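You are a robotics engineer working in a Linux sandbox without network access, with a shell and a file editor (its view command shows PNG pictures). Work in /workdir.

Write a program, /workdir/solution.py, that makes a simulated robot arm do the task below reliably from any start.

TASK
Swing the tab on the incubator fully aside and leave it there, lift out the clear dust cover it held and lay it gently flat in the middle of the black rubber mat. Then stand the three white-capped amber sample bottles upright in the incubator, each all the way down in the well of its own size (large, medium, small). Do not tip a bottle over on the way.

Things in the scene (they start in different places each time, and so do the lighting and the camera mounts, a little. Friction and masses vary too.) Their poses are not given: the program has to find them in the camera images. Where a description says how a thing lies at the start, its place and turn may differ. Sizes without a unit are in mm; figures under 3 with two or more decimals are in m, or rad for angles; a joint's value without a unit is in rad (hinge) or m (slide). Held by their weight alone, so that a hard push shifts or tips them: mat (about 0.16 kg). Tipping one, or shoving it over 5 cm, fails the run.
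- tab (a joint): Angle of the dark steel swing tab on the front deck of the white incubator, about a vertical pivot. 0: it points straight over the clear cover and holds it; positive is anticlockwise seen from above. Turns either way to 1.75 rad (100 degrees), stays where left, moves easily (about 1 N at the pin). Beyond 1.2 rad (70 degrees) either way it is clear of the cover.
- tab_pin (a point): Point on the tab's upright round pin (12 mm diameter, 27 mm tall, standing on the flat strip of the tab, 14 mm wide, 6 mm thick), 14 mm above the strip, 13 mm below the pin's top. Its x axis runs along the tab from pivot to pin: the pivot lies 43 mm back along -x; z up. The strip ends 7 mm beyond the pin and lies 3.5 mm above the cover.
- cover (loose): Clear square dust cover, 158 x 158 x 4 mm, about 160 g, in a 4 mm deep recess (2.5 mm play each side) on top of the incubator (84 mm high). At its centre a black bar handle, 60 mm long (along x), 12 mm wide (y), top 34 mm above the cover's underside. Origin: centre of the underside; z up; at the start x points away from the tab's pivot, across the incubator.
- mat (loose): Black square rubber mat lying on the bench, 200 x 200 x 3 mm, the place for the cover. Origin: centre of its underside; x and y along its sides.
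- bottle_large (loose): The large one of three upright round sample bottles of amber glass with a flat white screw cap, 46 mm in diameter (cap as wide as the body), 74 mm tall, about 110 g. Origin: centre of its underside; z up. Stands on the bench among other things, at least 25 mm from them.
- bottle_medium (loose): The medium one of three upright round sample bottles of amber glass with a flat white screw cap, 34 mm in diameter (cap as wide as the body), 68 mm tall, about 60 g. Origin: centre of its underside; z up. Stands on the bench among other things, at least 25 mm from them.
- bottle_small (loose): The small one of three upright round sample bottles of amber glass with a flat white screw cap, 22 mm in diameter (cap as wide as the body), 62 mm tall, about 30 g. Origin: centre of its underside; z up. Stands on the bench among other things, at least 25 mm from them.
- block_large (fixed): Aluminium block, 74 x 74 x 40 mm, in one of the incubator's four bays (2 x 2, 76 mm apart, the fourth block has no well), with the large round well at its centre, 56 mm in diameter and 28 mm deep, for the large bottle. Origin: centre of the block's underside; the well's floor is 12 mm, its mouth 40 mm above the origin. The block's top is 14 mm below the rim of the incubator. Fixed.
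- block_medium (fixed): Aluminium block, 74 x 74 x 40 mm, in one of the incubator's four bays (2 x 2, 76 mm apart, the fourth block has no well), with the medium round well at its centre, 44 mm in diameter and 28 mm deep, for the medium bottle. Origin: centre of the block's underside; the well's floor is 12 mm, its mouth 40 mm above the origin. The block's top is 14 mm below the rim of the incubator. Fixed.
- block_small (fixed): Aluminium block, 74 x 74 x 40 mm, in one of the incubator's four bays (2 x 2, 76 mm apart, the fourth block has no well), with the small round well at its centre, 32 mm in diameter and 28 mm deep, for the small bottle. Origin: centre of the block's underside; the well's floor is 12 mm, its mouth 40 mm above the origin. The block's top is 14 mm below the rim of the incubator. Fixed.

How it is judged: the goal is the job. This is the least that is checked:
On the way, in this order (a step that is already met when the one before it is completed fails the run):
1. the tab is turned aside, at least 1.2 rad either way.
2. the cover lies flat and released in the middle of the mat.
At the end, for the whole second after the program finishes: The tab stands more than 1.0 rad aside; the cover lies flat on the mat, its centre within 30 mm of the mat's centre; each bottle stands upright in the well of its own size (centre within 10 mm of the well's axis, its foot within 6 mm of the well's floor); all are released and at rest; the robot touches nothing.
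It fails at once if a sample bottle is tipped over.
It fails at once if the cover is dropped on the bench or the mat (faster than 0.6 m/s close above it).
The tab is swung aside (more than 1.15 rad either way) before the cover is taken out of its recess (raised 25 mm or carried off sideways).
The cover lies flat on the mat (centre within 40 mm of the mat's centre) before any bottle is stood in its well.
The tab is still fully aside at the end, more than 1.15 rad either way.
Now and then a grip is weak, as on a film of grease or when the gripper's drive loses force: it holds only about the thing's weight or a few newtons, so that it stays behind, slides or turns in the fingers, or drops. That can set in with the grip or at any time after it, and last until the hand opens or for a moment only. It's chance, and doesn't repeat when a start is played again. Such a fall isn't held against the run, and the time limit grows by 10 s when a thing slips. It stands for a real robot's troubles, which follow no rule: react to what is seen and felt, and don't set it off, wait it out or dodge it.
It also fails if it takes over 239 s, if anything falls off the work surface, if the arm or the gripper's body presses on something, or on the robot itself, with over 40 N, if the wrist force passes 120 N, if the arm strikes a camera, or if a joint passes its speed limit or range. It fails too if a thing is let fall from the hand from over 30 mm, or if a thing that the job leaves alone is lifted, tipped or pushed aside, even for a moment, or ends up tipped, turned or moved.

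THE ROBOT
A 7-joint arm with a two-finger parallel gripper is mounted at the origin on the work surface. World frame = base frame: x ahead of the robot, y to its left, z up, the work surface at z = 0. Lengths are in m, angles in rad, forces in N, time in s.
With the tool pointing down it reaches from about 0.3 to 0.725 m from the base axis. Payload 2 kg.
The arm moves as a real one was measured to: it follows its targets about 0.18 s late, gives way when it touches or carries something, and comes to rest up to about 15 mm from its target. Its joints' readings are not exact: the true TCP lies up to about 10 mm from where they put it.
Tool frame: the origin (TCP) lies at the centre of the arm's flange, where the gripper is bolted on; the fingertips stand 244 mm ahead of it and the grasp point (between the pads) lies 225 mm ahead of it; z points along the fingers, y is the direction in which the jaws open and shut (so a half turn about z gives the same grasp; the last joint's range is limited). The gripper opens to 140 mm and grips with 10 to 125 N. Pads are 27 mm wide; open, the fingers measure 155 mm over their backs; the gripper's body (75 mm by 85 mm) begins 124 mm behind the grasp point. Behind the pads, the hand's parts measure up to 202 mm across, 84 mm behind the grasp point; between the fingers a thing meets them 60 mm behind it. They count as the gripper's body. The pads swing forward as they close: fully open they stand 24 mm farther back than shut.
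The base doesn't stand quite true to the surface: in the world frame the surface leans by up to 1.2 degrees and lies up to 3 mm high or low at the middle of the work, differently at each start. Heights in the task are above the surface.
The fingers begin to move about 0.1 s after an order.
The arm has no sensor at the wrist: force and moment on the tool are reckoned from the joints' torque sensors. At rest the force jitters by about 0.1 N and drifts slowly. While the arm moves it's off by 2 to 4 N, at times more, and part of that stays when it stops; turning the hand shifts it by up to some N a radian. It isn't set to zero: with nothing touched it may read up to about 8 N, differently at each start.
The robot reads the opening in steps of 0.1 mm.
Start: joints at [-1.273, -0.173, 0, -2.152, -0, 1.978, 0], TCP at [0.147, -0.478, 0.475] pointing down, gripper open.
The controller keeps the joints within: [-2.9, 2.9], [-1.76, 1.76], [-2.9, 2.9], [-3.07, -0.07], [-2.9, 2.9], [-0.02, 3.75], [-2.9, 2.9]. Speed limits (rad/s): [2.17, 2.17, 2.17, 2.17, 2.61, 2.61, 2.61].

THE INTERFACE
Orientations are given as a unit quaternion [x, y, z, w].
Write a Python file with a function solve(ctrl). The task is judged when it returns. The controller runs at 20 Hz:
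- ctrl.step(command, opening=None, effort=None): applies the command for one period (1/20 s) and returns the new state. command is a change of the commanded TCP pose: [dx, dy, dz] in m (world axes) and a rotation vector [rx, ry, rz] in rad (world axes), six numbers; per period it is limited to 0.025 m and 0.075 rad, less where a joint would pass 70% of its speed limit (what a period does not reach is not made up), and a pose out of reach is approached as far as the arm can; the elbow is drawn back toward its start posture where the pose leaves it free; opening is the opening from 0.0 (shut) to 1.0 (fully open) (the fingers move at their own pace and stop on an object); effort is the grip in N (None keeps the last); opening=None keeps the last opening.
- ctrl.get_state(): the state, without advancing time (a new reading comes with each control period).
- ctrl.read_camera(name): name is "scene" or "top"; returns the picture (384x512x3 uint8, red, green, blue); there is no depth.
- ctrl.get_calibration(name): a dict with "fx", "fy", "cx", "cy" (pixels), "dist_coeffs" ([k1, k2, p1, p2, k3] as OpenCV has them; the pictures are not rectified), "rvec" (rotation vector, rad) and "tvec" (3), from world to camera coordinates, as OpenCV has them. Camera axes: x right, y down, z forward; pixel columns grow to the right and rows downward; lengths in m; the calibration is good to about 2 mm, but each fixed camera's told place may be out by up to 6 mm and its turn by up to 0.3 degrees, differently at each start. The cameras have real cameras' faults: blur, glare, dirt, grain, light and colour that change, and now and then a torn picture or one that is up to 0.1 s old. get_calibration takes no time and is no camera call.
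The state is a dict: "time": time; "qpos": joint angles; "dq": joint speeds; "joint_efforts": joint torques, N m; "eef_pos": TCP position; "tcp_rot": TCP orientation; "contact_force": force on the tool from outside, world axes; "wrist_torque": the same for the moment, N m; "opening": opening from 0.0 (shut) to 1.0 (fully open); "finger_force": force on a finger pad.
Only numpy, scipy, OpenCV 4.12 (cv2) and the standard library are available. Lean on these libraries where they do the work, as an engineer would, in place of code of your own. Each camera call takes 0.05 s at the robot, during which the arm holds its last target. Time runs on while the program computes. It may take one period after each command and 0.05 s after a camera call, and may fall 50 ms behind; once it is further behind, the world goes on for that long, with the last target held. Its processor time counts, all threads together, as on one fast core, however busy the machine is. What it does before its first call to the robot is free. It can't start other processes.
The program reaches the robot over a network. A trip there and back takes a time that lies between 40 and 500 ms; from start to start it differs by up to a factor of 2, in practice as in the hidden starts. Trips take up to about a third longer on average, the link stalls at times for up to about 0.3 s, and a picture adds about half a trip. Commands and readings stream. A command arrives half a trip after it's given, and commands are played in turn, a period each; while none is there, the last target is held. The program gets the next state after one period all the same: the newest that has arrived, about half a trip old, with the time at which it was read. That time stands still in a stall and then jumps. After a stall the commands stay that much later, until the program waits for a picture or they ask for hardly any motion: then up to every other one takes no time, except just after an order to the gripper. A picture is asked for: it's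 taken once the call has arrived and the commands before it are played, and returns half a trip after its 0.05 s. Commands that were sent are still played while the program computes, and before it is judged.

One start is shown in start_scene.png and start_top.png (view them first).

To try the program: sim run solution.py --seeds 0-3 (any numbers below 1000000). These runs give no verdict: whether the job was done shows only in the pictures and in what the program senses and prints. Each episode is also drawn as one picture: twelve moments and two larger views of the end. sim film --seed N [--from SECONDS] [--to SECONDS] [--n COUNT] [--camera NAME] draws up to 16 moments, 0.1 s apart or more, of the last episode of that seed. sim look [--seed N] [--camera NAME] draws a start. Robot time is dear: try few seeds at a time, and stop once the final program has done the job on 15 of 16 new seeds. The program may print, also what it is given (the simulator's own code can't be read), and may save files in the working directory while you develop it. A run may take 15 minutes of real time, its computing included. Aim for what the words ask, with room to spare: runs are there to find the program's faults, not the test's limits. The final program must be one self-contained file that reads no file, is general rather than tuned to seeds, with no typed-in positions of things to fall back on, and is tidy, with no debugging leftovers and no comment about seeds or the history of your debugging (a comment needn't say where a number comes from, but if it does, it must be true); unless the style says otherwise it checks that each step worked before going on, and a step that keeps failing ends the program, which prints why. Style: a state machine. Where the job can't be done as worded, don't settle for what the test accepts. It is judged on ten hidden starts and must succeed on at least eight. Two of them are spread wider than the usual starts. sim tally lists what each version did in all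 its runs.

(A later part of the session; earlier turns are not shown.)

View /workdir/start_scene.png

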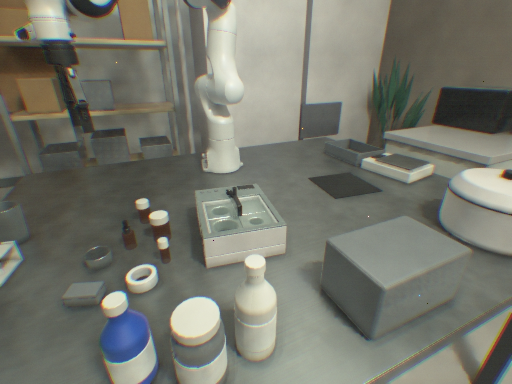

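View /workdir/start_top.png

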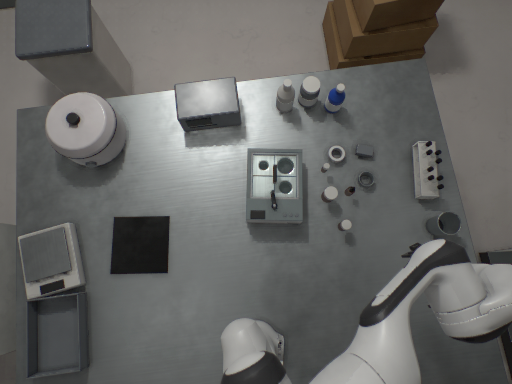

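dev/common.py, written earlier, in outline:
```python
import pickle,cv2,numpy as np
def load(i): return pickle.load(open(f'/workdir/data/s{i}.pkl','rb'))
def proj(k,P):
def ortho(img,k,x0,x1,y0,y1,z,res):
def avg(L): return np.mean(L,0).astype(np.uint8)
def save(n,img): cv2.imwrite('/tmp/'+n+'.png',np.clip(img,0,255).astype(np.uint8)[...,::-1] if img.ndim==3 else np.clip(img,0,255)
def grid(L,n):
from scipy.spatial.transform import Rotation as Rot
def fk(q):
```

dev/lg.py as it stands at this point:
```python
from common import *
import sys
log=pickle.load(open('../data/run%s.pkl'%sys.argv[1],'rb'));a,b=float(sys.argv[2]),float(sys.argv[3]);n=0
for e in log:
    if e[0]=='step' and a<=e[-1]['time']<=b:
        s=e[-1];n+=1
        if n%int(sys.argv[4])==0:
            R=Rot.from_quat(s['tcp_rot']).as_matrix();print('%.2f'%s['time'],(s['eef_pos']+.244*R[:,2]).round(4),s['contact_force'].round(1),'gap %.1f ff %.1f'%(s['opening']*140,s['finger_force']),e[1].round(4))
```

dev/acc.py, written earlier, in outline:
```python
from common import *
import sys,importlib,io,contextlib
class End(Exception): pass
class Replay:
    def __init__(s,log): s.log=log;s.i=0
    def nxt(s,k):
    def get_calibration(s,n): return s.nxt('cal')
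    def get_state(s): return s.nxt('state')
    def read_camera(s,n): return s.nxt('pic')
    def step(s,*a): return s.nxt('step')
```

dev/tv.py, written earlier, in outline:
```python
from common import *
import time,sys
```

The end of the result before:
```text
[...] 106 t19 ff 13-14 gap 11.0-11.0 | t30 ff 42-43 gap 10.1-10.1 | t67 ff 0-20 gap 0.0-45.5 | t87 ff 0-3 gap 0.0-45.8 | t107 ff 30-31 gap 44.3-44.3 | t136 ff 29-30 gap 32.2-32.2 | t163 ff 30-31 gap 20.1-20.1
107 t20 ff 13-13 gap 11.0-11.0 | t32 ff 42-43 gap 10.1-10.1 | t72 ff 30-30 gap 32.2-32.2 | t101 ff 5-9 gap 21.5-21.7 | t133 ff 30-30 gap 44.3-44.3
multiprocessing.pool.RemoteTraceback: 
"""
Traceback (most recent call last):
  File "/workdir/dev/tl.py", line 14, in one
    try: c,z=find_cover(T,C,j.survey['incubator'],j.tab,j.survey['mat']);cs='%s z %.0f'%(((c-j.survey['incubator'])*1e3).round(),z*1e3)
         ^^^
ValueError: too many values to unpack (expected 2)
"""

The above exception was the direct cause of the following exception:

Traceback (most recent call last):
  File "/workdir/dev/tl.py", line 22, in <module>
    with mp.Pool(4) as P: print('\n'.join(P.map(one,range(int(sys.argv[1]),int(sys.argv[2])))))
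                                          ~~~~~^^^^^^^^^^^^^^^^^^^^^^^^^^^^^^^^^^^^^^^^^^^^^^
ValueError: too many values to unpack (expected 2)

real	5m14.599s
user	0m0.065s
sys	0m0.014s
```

```bash
cd /workdir/dev; cp ../solution.py v3.py; cat > fp.py <<'E'
from common import *
import sys
Y=[];lab=[];ts=np.arange(0,200,.05)
for sd in sys.argv[1:]:
    S=[e[-1] for e in pickle.load(open('../data/run%s.pkl'%sd,'rb')) if e[0]=='step'];t=np.array([s['time'] for s in S])
    F=np.array([np.r_[s['contact_force']-S[0]['contact_force'],s['finger_force']/2] for s in S]);Y.append(np.array([np.interp(ts,t,F[:,j]) for j in range(4)]).T);lab.append(sd)
plot(ts,Y,'a',W=2000,H=190,labels=lab)
E
python3 fp.py 100 101 102 103 104 105 106 107; python3 lg.py 100 13 14.3 1 | cut -c1-80; echo; python3 lg.py 100 144 146 2| cut -c1-80; echo;  python3 lg.py 100 161.3 164.5 2| cut -c1-80; echo; python3 lg.py 103 28 30.5 2 | cut -c1-80
```

View /tmp/a.png

```text
13.01 [0.6031 0.0031 0.1329] [ 5.  -2.5 -0.2] gap 0.0 ff 0.0 [-0.     -0.0001 -0
13.08 [0.6046 0.0033 0.1266] [ 3.5 -2.6 -0.5] gap 0.0 ff 0.0 [-0.     -0.0001 -0
13.13 [0.6054 0.0035 0.1215] [ 6.6 -3.4 -0.4] gap 0.0 ff 0.0 [-0.     -0.0001 -0
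13.19 [0.6059 0.0037 0.1153] [ 5.2 -3.1 -1.9] gap 0.0 ff 0.0 [-0.     -0.0001 -0
13.24 [0.6061 0.0039 0.1102] [ 4.  -3.1 -2. ] gap 0.0 ff 0.0 [-0.     -0.0001 -0
13.29 [0.6061 0.0041 0.1059] [ 4.  -2.  -3.3] gap 0.0 ff 0.0 [-0.     -0.0001 -0
13.32 [0.6061 0.0041 0.1042] [ 5.5 -3.9 -2.3] gap 0.0 ff 0.0 [-0.     -0.0001 -0
13.32 [0.6061 0.0041 0.1042] [ 5.5 -3.9 -2.3] gap 0.0 ff 0.0 [-0.     -0.0001 -0
13.34 [0.6062 0.0041 0.1028] [ 5.6 -2.5 -2.9] gap 0.0 ff 0.0 [-0.     -0.0002 -0
13.39 [0.6063 0.0041 0.1007] [ 3.1 -4.3 -1.5] gap 0.0 ff 0.0 [-0.     -0.0003 -0
13.44 [0.6065 0.004  0.0995] [ 4.2 -3.1 -0.8] gap 0.0 ff 0.0 [-0.     -0.     -0
13.60 [0.6069 0.0036 0.0973] [ 4.9 -2.2 -2.7] gap 0.0 ff 0.0 [-0.0003 -0.      0
13.61 [0.6069 0.0036 0.0971] [ 4.6 -1.9 -2. ] gap 0.0 ff 0.0 [-0.0003 -0.      0
13.65 [0.6069 0.0035 0.0961] [ 5.  -2.  -0.9] gap 0.0 ff 0.0 [-0.0003 -0.      0
13.70 [0.6069 0.0034 0.0946] [ 5.  -1.5 -1.2] gap 0.0 ff 0.0 [-0.0003 -0.      0
13.75 [0.6068 0.0034 0.0926] [ 5.8 -2.4 -1.7] gap 0.0 ff 0.0 [-0.0003 -0.      0
13.79 [0.6067 0.0034 0.0908] [ 6.8 -3.2 -0.9] gap 0.0 ff 0.0 [-0.0003 -0.      0
13.84 [0.6066 0.0034 0.0884] [ 6.4 -3.2 -0.9] gap 0.0 ff 0.0 [-0.0003 -0.      0
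13.89 [0.6066 0.0034 0.0861] [-3.5 -1.8 38.7] gap 0.0 ff 25.8 [-0.0003 -0.      
14.00 [0.6078 0.0033 0.0862] [ 1.7 -2.8  8.5] gap 0.0 ff 6.0 [ 0.0001  0.      0
14.04 [0.6079 0.0033 0.0862] [ 1.9 -2.4  7.2] gap 0.0 ff 5.2 [ 0.0051 -0.      0
14.04 [0.6079 0.0033 0.0862] [ 1.9 -2.4  7.2] gap 0.0 ff 5.2 [-0.0001 -0.0001  0
14.07 [0.608  0.0033 0.0862] [ 2.3 -2.2  7.6] gap 0.0 ff 5.1 [-0.0001 -0.      0
14.12 [0.608  0.0032 0.0862] [ 2.9 -2.2  5.8] gap 0.0 ff 3.3 [-0.     -0.      0
14.18 [0.6081 0.0033 0.0862] [ 2.5 -2.8  7.3] gap 0.0 ff 4.3 [-0.     -0.     -0

144.05 [ 0.4799 -0.3053  0.0561] [ 4.2 -2.2 -0.4] gap 60.0 ff 0.0 [ 0.  0.  0.  
144.15 [ 0.4799 -0.3054  0.0528] [ 5.9 -2.  -1.9] gap 60.0 ff 0.0 [ 0.  0.  0.  
144.24 [ 0.4801 -0.3055  0.0518] [ 5.4 -3.6 -1.2] gap 60.0 ff 0.0 [ 0.  0.  0.  
144.34 [ 0.4802 -0.3056  0.0518] [ 5.5 -4.3 -1.3] gap 60.0 ff 0.0 [ 0.  0.  0.  
144.43 [ 0.4803 -0.3056  0.0518] [ 5.2 -4.3 -1.4] gap 60.0 ff 0.0 [ 0.  0.  0.  
144.53 [ 0.4803 -0.3056  0.0518] [ 5.1 -4.2 -1. ] gap 60.0 ff 0.0 [ 0.  0.  0.  
144.62 [ 0.4803 -0.3056  0.0518] [ 5.  -4.2 -1. ] gap 60.0 ff 0.0 [ 0.  0.  0.  
144.73 [ 0.4803 -0.3056  0.0518] [ 4.9 -4.  -1.5] gap 60.0 ff 0.0 [ 0.  0.  0.  
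144.82 [ 0.4803 -0.3056  0.0518] [ 4.9 -4.1 -1.5] gap 60.0 ff 0.0 [ 0.  0.  0.  
144.93 [ 0.4803 -0.3057  0.0518] [ 4.1 -5.2  0.9] gap 46.0 ff 1.9 [ 0.  0.  0.  
144.98 [ 0.4808 -0.3061  0.0526] [ 5.7 -3.  -2.6] gap 44.3 ff 30.3 [-0.0003  0.0
145.12 [ 0.4806 -0.3059  0.0521] [ 4.1 -2.2 -1.3] gap 44.3 ff 30.4 [-0.001   0.0
145.22 [ 0.4806 -0.3059  0.0522] [ 4.1 -2.  -1.4] gap 44.3 ff 30.4 [-0. -0.  0. 
145.24 [ 0.4806 -0.3059  0.0522] [ 4.1 -2.1 -1.3] gap 44.3 ff 30.4 [-0. -0.  0. 
145.34 [ 0.4806 -0.3059  0.0521] [ 4.  -2.1 -1.3] gap 44.3 ff 30.4 [-0. -0.  0. 
145.54 [ 0.4806 -0.3058  0.0522] [ 3.9 -2.5 -1.7] gap 44.3 ff 30.4 [-0. -0.  0. 
145.64 [ 0.4807 -0.3058  0.0521] [ 4.2 -2.1 -1.7] gap 44.3 ff 30.4 [-0. -0.  0. 
145.76 [ 0.4809 -0.3055  0.0522] [ 4.5 -1.4 -1.8] gap 44.3 ff 30.4 [-0. -0.  0. 
145.86 [ 0.481  -0.3053  0.0522] [ 3.5 -1.1 -2. ] gap 44.3 ff 30.4 [-0. -0.  0. 
145.95 [ 0.481  -0.3052  0.0521] [ 3.9 -0.9 -2.5] gap 44.3 ff 30.4 [-0. -0.  0. 
145.96 [ 0.481  -0.3052  0.0521] [ 3.9 -0.8 -2.1] gap 44.3 ff 30.4 [-0. -0.  0. 

161.37 [ 0.4799 -0.3056  0.0621] [ 4.3 -1.7 -1.2] gap 60.0 ff 0.0 [-0.     -0.  
161.46 [ 0.4799 -0.3056  0.057 ] [ 5.7 -0.6 -3.4] gap 60.0 ff 0.0 [-0.     -0.  
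161.56 [ 0.48   -0.3056  0.0533] [ 3.5 -2.1 -0.6] gap 60.0 ff 0.0 [-0.     -0.  
161.66 [ 0.4801 -0.3057  0.0518] [ 4.4 -2.9 -1.2] gap 60.0 ff 0.0 [-0.     -0.  
161.78 [ 0.4802 -0.3058  0.0518] [ 3.2 -2.  -0.6] gap 60.0 ff 0.0 [-0.     -0.  
161.88 [ 0.4803 -0.3059  0.0518] [ 3.3 -2.2 -0.6] gap 60.0 ff 0.0 [-0.     -0.  
161.98 [ 0.4803 -0.3059  0.0518] [ 3.2 -2.2 -0.9] gap 60.0 ff 0.0 [ 0.      0.  
162.11 [ 0.4803 -0.3059  0.0518] [ 3.1 -2.1 -1.1] gap 60.0 ff 0.0 [ 0.      0.  
162.21 [ 0.4803 -0.3059  0.0518] [ 2.9 -1.9 -1. ] gap 60.0 ff 0.0 [-0.  0.  0. -
162.31 [ 0.4803 -0.3059  0.0518] [ 2.9 -2.2 -1.3] gap 60.0 ff 0.0 [-0.  0.  0. -
162.40 [ 0.4803 -0.306   0.0518] [ 3.  -2.6 -1.2] gap 60.0 ff 0.0 [-0.  0.  0. -
162.50 [ 0.4803 -0.306   0.0518] [ 3.1 -2.7 -1.2] gap 52.1 ff 0.0 [-0.  0.  0. -
162.60 [ 0.4809 -0.3062  0.0523] [ 4.1 -1.8 -3.8] gap 44.3 ff 30.0 [-0.  0.  0. 
162.69 [ 0.4807 -0.3061  0.0521] [ 5.1 -1.9 -2.4] gap 44.3 ff 30.2 [-0.  0.  0. 
162.74 [ 0.4807 -0.3061  0.0521] [ 5.2 -1.2 -1.7] gap 44.3 ff 30.2 [-0.0003  0.0
162.82 [ 0.4807 -0.3062  0.0521] [ 5.1 -1.3 -2.6] gap 45.7 ff 5.0 [ 0.0002 -0.00
163.00 [ 0.4807 -0.3062  0.0521] [ 5.  -1.8 -1.8] gap 45.8 ff 3.1 [-0.      0.  
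163.10 [ 0.4807 -0.3062  0.0521] [ 5.2 -1.7 -1.8] gap 45.8 ff 3.1 [-0.      0.00
163.19 [ 0.4806 -0.3062  0.052 ] [ 5.  -1.5 -1.8] gap 45.8 ff 3.1 [-0.0001  0.00
163.29 [ 0.4807 -0.3062  0.052 ] [ 4.9 -1.7 -1.7] gap 45.8 ff 3.1 [-0.0001  0.00
163.40 [ 0.4807 -0.3062  0.0524] [ 5.1 -1.8 -1.7] gap 45.8 ff 3.1 [-0.0001  0.00
163.50 [ 0.4808 -0.3062  0.0543] [ 5.5 -1.9 -1.5] gap 45.8 ff 2.9 [-0.0001  0.00
163.60 [ 0.4811 -0.3063  0.0584] [ 4.1 -3.  -1. ] gap 45.8 ff 2.6 [-0.0001  0.00
163.69 [ 0.4814 -0.3063  0.0639] [ 4.4 -3.1 -3.3] gap 45.8 ff 2.2 [-0.0001  0.00
163.77 [ 0.4816 -0.3064  0.0697] [ 4.  -1.1 -3. ] gap 45.6 ff 2.9 [-0.0001  0.00
163.87 [ 0.4818 -0.3066  0.0789] [ 4.2 -2.7 -2.8] gap 36.3 ff 0.0 [-0.0001  0.00
163.93 [ 0.4819 -0.3068  0.0859] [ 4.4 -1.3 -2.3] gap 9.3 ff 0.0 [ 0.0009 -0.000
164.03 [ 0.482  -0.3068  0.0973] [ 4.6 -2.1 -3.2] gap 0.0 ff 0.0 [ 0.0002  0.000
164.20 [ 0.4818 -0.3066  0.1174] [ 5.2 -1.6 -2.8] gap 0.0 ff 0.0 [ 0.0002  0.000
164.30 [ 0.4817 -0.3063  0.1297] [ 5.6 -1.6 -2.4] gap 0.0 ff 0.0 [ 0.0001 -0.000
164.39 [ 0.4815 -0.3061  0.1409] [ 5.3 -1.9 -3. ] gap 0.0 ff 0.0 [ 0.0001 -0.000

28.14 [ 0.5544 -0.1249  0.0967] [0.1 1.3 3.1] gap 45.0 ff 0.0 [-0.     -0.      
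28.24 [ 0.5545 -0.1249  0.0926] [0.4 1.7 4.1] gap 45.0 ff 0.0 [-0.     -0.      
28.34 [ 0.5547 -0.1249  0.0915] [0.5 1.5 2.7] gap 45.0 ff 0.0 [-0.     -0.      
28.40 [ 0.5549 -0.1249  0.0915] [0.2 1.5 3.4] gap 45.0 ff 0.0 [-0.     -0.      
28.53 [ 0.555  -0.1249  0.0916] [0.5 1.7 3.3] gap 45.0 ff 0.0 [-0.     -0.      
28.64 [ 0.5551 -0.1249  0.0916] [0.2 1.4 3.1] gap 45.0 ff 0.0 [-0.     -0.      
28.73 [ 0.5551 -0.1249  0.0916] [0.4 1.2 3.1] gap 45.0 ff 0.0 [-0.     -0.      
28.82 [ 0.5551 -0.125   0.0916] [0.6 1.3 3.3] gap 45.0 ff 0.0 [-0.     -0.      
28.94 [ 0.5551 -0.125   0.0916] [0.6 1.1 3.3] gap 45.0 ff 0.0 [-0.     -0.      
29.02 [ 0.5551 -0.125   0.0916] [0.6 1.1 3.3] gap 45.0 ff 0.0 [-0.     -0.      
29.12 [ 0.5551 -0.125   0.0916] [0.6 1.  3.5] gap 40.9 ff 0.0 [ 0.      0.0001 -
29.19 [ 0.5551 -0.125   0.0916] [0.6 1.1 3.5] gap 24.7 ff 0.0 [ 0.      0.0002 -
29.28 [ 0.5557 -0.1253  0.0923] [-1.3  0.7  4.2] gap 10.1 ff 42.7 [-0.     -0.  
29.44 [ 0.5556 -0.1252  0.0922] [-1.6  2.3  3.4] gap 10.1 ff 42.7 [-0.     -0.  
29.53 [ 0.5556 -0.1252  0.0922] [-1.6  2.4  3.3] gap 10.1 ff 42.7 [-0.     -0.  
29.64 [ 0.5556 -0.1252  0.0922] [-1.5  2.2  3.2] gap 10.1 ff 42.7 [-0.     -0.  
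29.73 [ 0.5556 -0.1252  0.0922] [-1.7  2.4  3.3] gap 10.1 ff 42.7 [-0.     -0.  
29.83 [ 0.5556 -0.1252  0.0922] [-1.7  2.6  3.4] gap 10.1 ff 42.7 [-0.     -0.  
29.93 [ 0.5556 -0.1252  0.0922] [-1.8  2.6  3.5] gap 10.1 ff 42.7 [-0.     -0.  
30.04 [ 0.5556 -0.1252  0.0922] [-1.9  2.5  3.3] gap 10.1 ff 42.7 [-0.     -0.  
30.13 [ 0.5556 -0.1252  0.0922] [-1.9  2.5  3.2] gap 10.1 ff 42.7 [-0.     -0.  
30.23 [ 0.5556 -0.1252  0.0922] [-1.6  2.6  3.1] gap 10.1 ff 42.7 [-0.     -0.  
30.33 [ 0.5556 -0.1252  0.0922] [-1.8  2.3  3.1] gap 10.1 ff 42.7 [-0.     -0.  
30.36 [ 0.5556 -0.1252  0.0922] [-1.8  2.3  3.2] gap 10.1 ff 42.7 [-0.     -0.  
30.46 [ 0.5556 -0.1252  0.0922] [-2.2  2.5  2.9] gap 21.8 ff 0.0 [-0.     -0.
```

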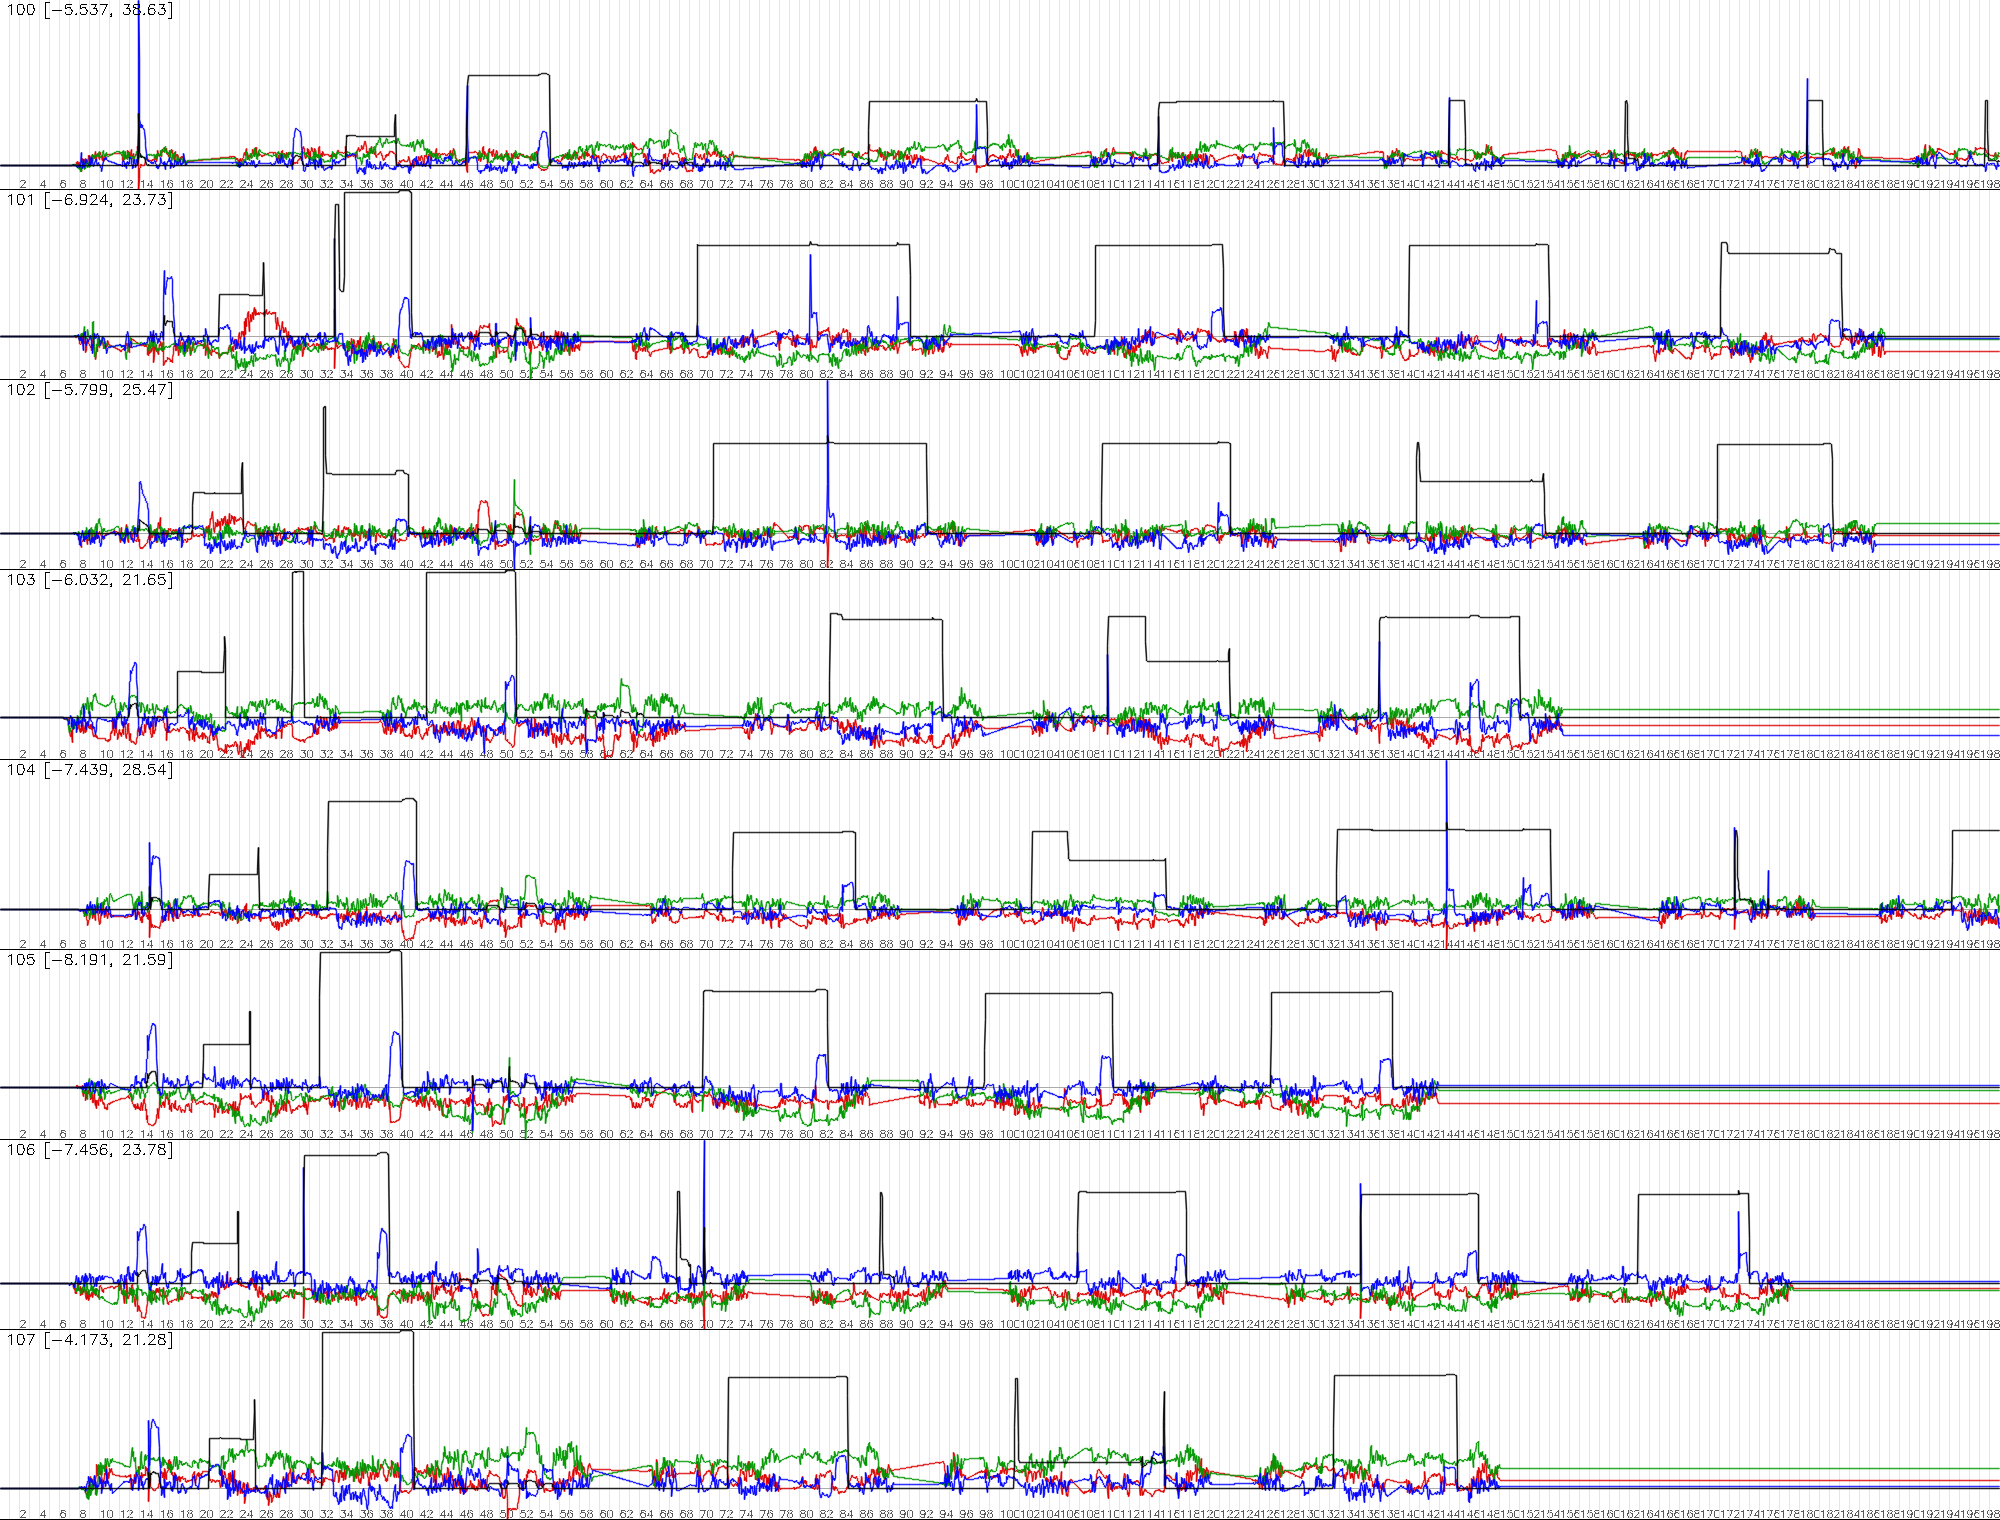

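```bash
cd /workdir/dev; cat > hb.py <<'E'
import sys;seeds=sys.argv[2:];sys.argv=sys.argv[:2]
from acc import *
from tv import ov
import multiprocessing as mp
def one(sd):
    calls=[];orig=M.fit_held_bottle
    def spy(*a): f=orig(*a);calls.append((a,f));return f
    M.fit_held_bottle=spy;log=pickle.load(open('../data/run%s.pkl'%sd,'rb'));j=Job(Replay(log))
    with contextlib.redirect_stdout(io.StringIO()):
        try: j.run()
        except Exception as e: print(repr(e),file=sys.stderr)
    M.fit_held_bottle=orig;L=[]
    for (pic,bd,v,tip,R,b,foot),f in calls:
        p=f.params[2:];hang=turn([0,p[2],0])@np.diag([1,-1,-1]);im=np.clip(np.dstack([pic.grey*np.exp(pic.amber),pic.grey,pic.grey]),0,255).astype(np.uint8)
        o=ov(im,[('g',v.pixels(tip+(s@hang.T+foot+[p[0],0,p[1]])@R.T)) for n,s in bottle_layers(b)[:3:2]],f.params[:2],v.pixels(tip+R@foot)-[0,10],(20,26),6,(0,255,0))
        cv2.putText(o,'%s %.2f %.1f %.1f'%(sd,f.explained,p[0]*1e3,p[1]*1e3),(3,15),0,.5,(255,255,0));L.append(o)
    top=develop([[e for e in log if e[0]=='pic' and e[1]=='top'][-1][2]],'top',j.survey.calibrations['top']);v=j.survey.view('top');out=[]
    for b in BOTTLES:
        c=j.on_incubator(*j.bays[b],FLOOR_Z)
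        def model(p): return [(n,v.pixels(s+c+[p[0],p[1],0])) for n,s in [('well',cylinder(b.well,.028)-[p[0],p[1],0]),('glass',cylinder(b.radius,.028,b.height-.02))]+bottle_layers(b)[2:3]+[('cap',cylinder(b.radius-.0012,b.height))]]
        f=fit_model([top.grey],pixels_near(v.pixels(cylinder(b.radius,b.height)+c),3,top.grey.shape),model,[0,0,0,0],[.01,.01,.004,.004])
        los=(c-j.survey.view('scene').place)[:2];los/=np.linalg.norm(los)
        out.append('%s depth %4.1f right %4.1f'%(b.name,f.params[2:]@los*1e3,f.params[2:]@[los[1],-los[0]]*1e3))
    print(sd,' | '.join(out),j.survey['joints']*1e3)
    return L
with mp.Pool(4) as P: save('a',grid(sum(P.map(one,seeds),[]),8))
E
OMP_NUM_THREADS=1 python3 hb.py v3 100 101 102 103 104 105 106 107; grep -A60 "^seed 103" runs.log | grep -E "mouth|held"
```

View /tmp/a.png

```text
101 large depth -0.7 right -0.9 | medium depth -0.7 right -1.0 | small depth -2.0 right  0.9 [ 5.1926  5.4454 -1.5027 -2.2302  5.9276 -2.968   0.0001]
105 large depth -4.2 right  2.1 | medium depth -2.7 right  0.6 | small depth -2.6 right -0.2 [ 3.9065  2.9201  3.7453 -5.1623  1.7992 -1.5844 -0.0001]
100 large depth  9.4 right -9.5 | medium depth -1.4 right -0.6 | small depth -0.4 right -0.7 [ 1.1175  1.8699  1.0212 -4.9718  1.1358 -3.04   -0.0001]
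107 large depth  0.4 right -0.8 | medium depth -0.9 right -0.9 | small depth -0.5 right -0.3 [ 2.5213  6.2625  0.7961 -3.0436  2.7456 -0.8306 -0.    ]
103 large depth -1.0 right -0.1 | medium depth  0.2 right  1.9 | small depth  0.3 right -0.7 [ 4.8035  1.7044  5.5522 -5.0017  2.7794 -3.3924 -0.0001]
104 large depth -0.5 right -1.5 | medium depth -1.9 right -0.2 | small depth -1.2 right -1.0 [ 5.4678  4.1757  4.3285 -6.8404  4.3402 -3.7703  0.    ]
102 large depth -2.4 right  0.1 | medium depth -1.7 right  0.4 | small depth -2.8 right  1.6 [ 6.4901  3.5138  3.6563 -3.8673  5.4734 -1.6382  0.0001]
106 large depth -1.3 right  0.2 | medium depth -1.0 right  0.8 | small depth -0.8 right  0.0 [ 2.0931  2.7101  4.1818 -6.1402  1.0269 -3.2839  0.0005]
    [ 89.2 s] DBG held [ 0.3624 -0.4058  2.4318 -2.5572  0.0145] 0.90
    [ 92.2 s] DBG mouth [-0.3054  0.1853 -0.8604]
    [117.7 s] DBG held [ 0.2973 -0.3885  3.3655 -4.8908  0.0522] 0.98
    [120.7 s] DBG mouth [ 0.2989  0.3669 -0.5763]
    [144.6 s] DBG held [ 0.0319  0.0886 -2.9442 -2.2435 -0.0745] 0.78
    [147.3 s] DBG mouth [ 2.1102 -0.2409 11.0191]
    [150.1 s] DBG mouth [-0.5038  0.3421 -0.7181]
```

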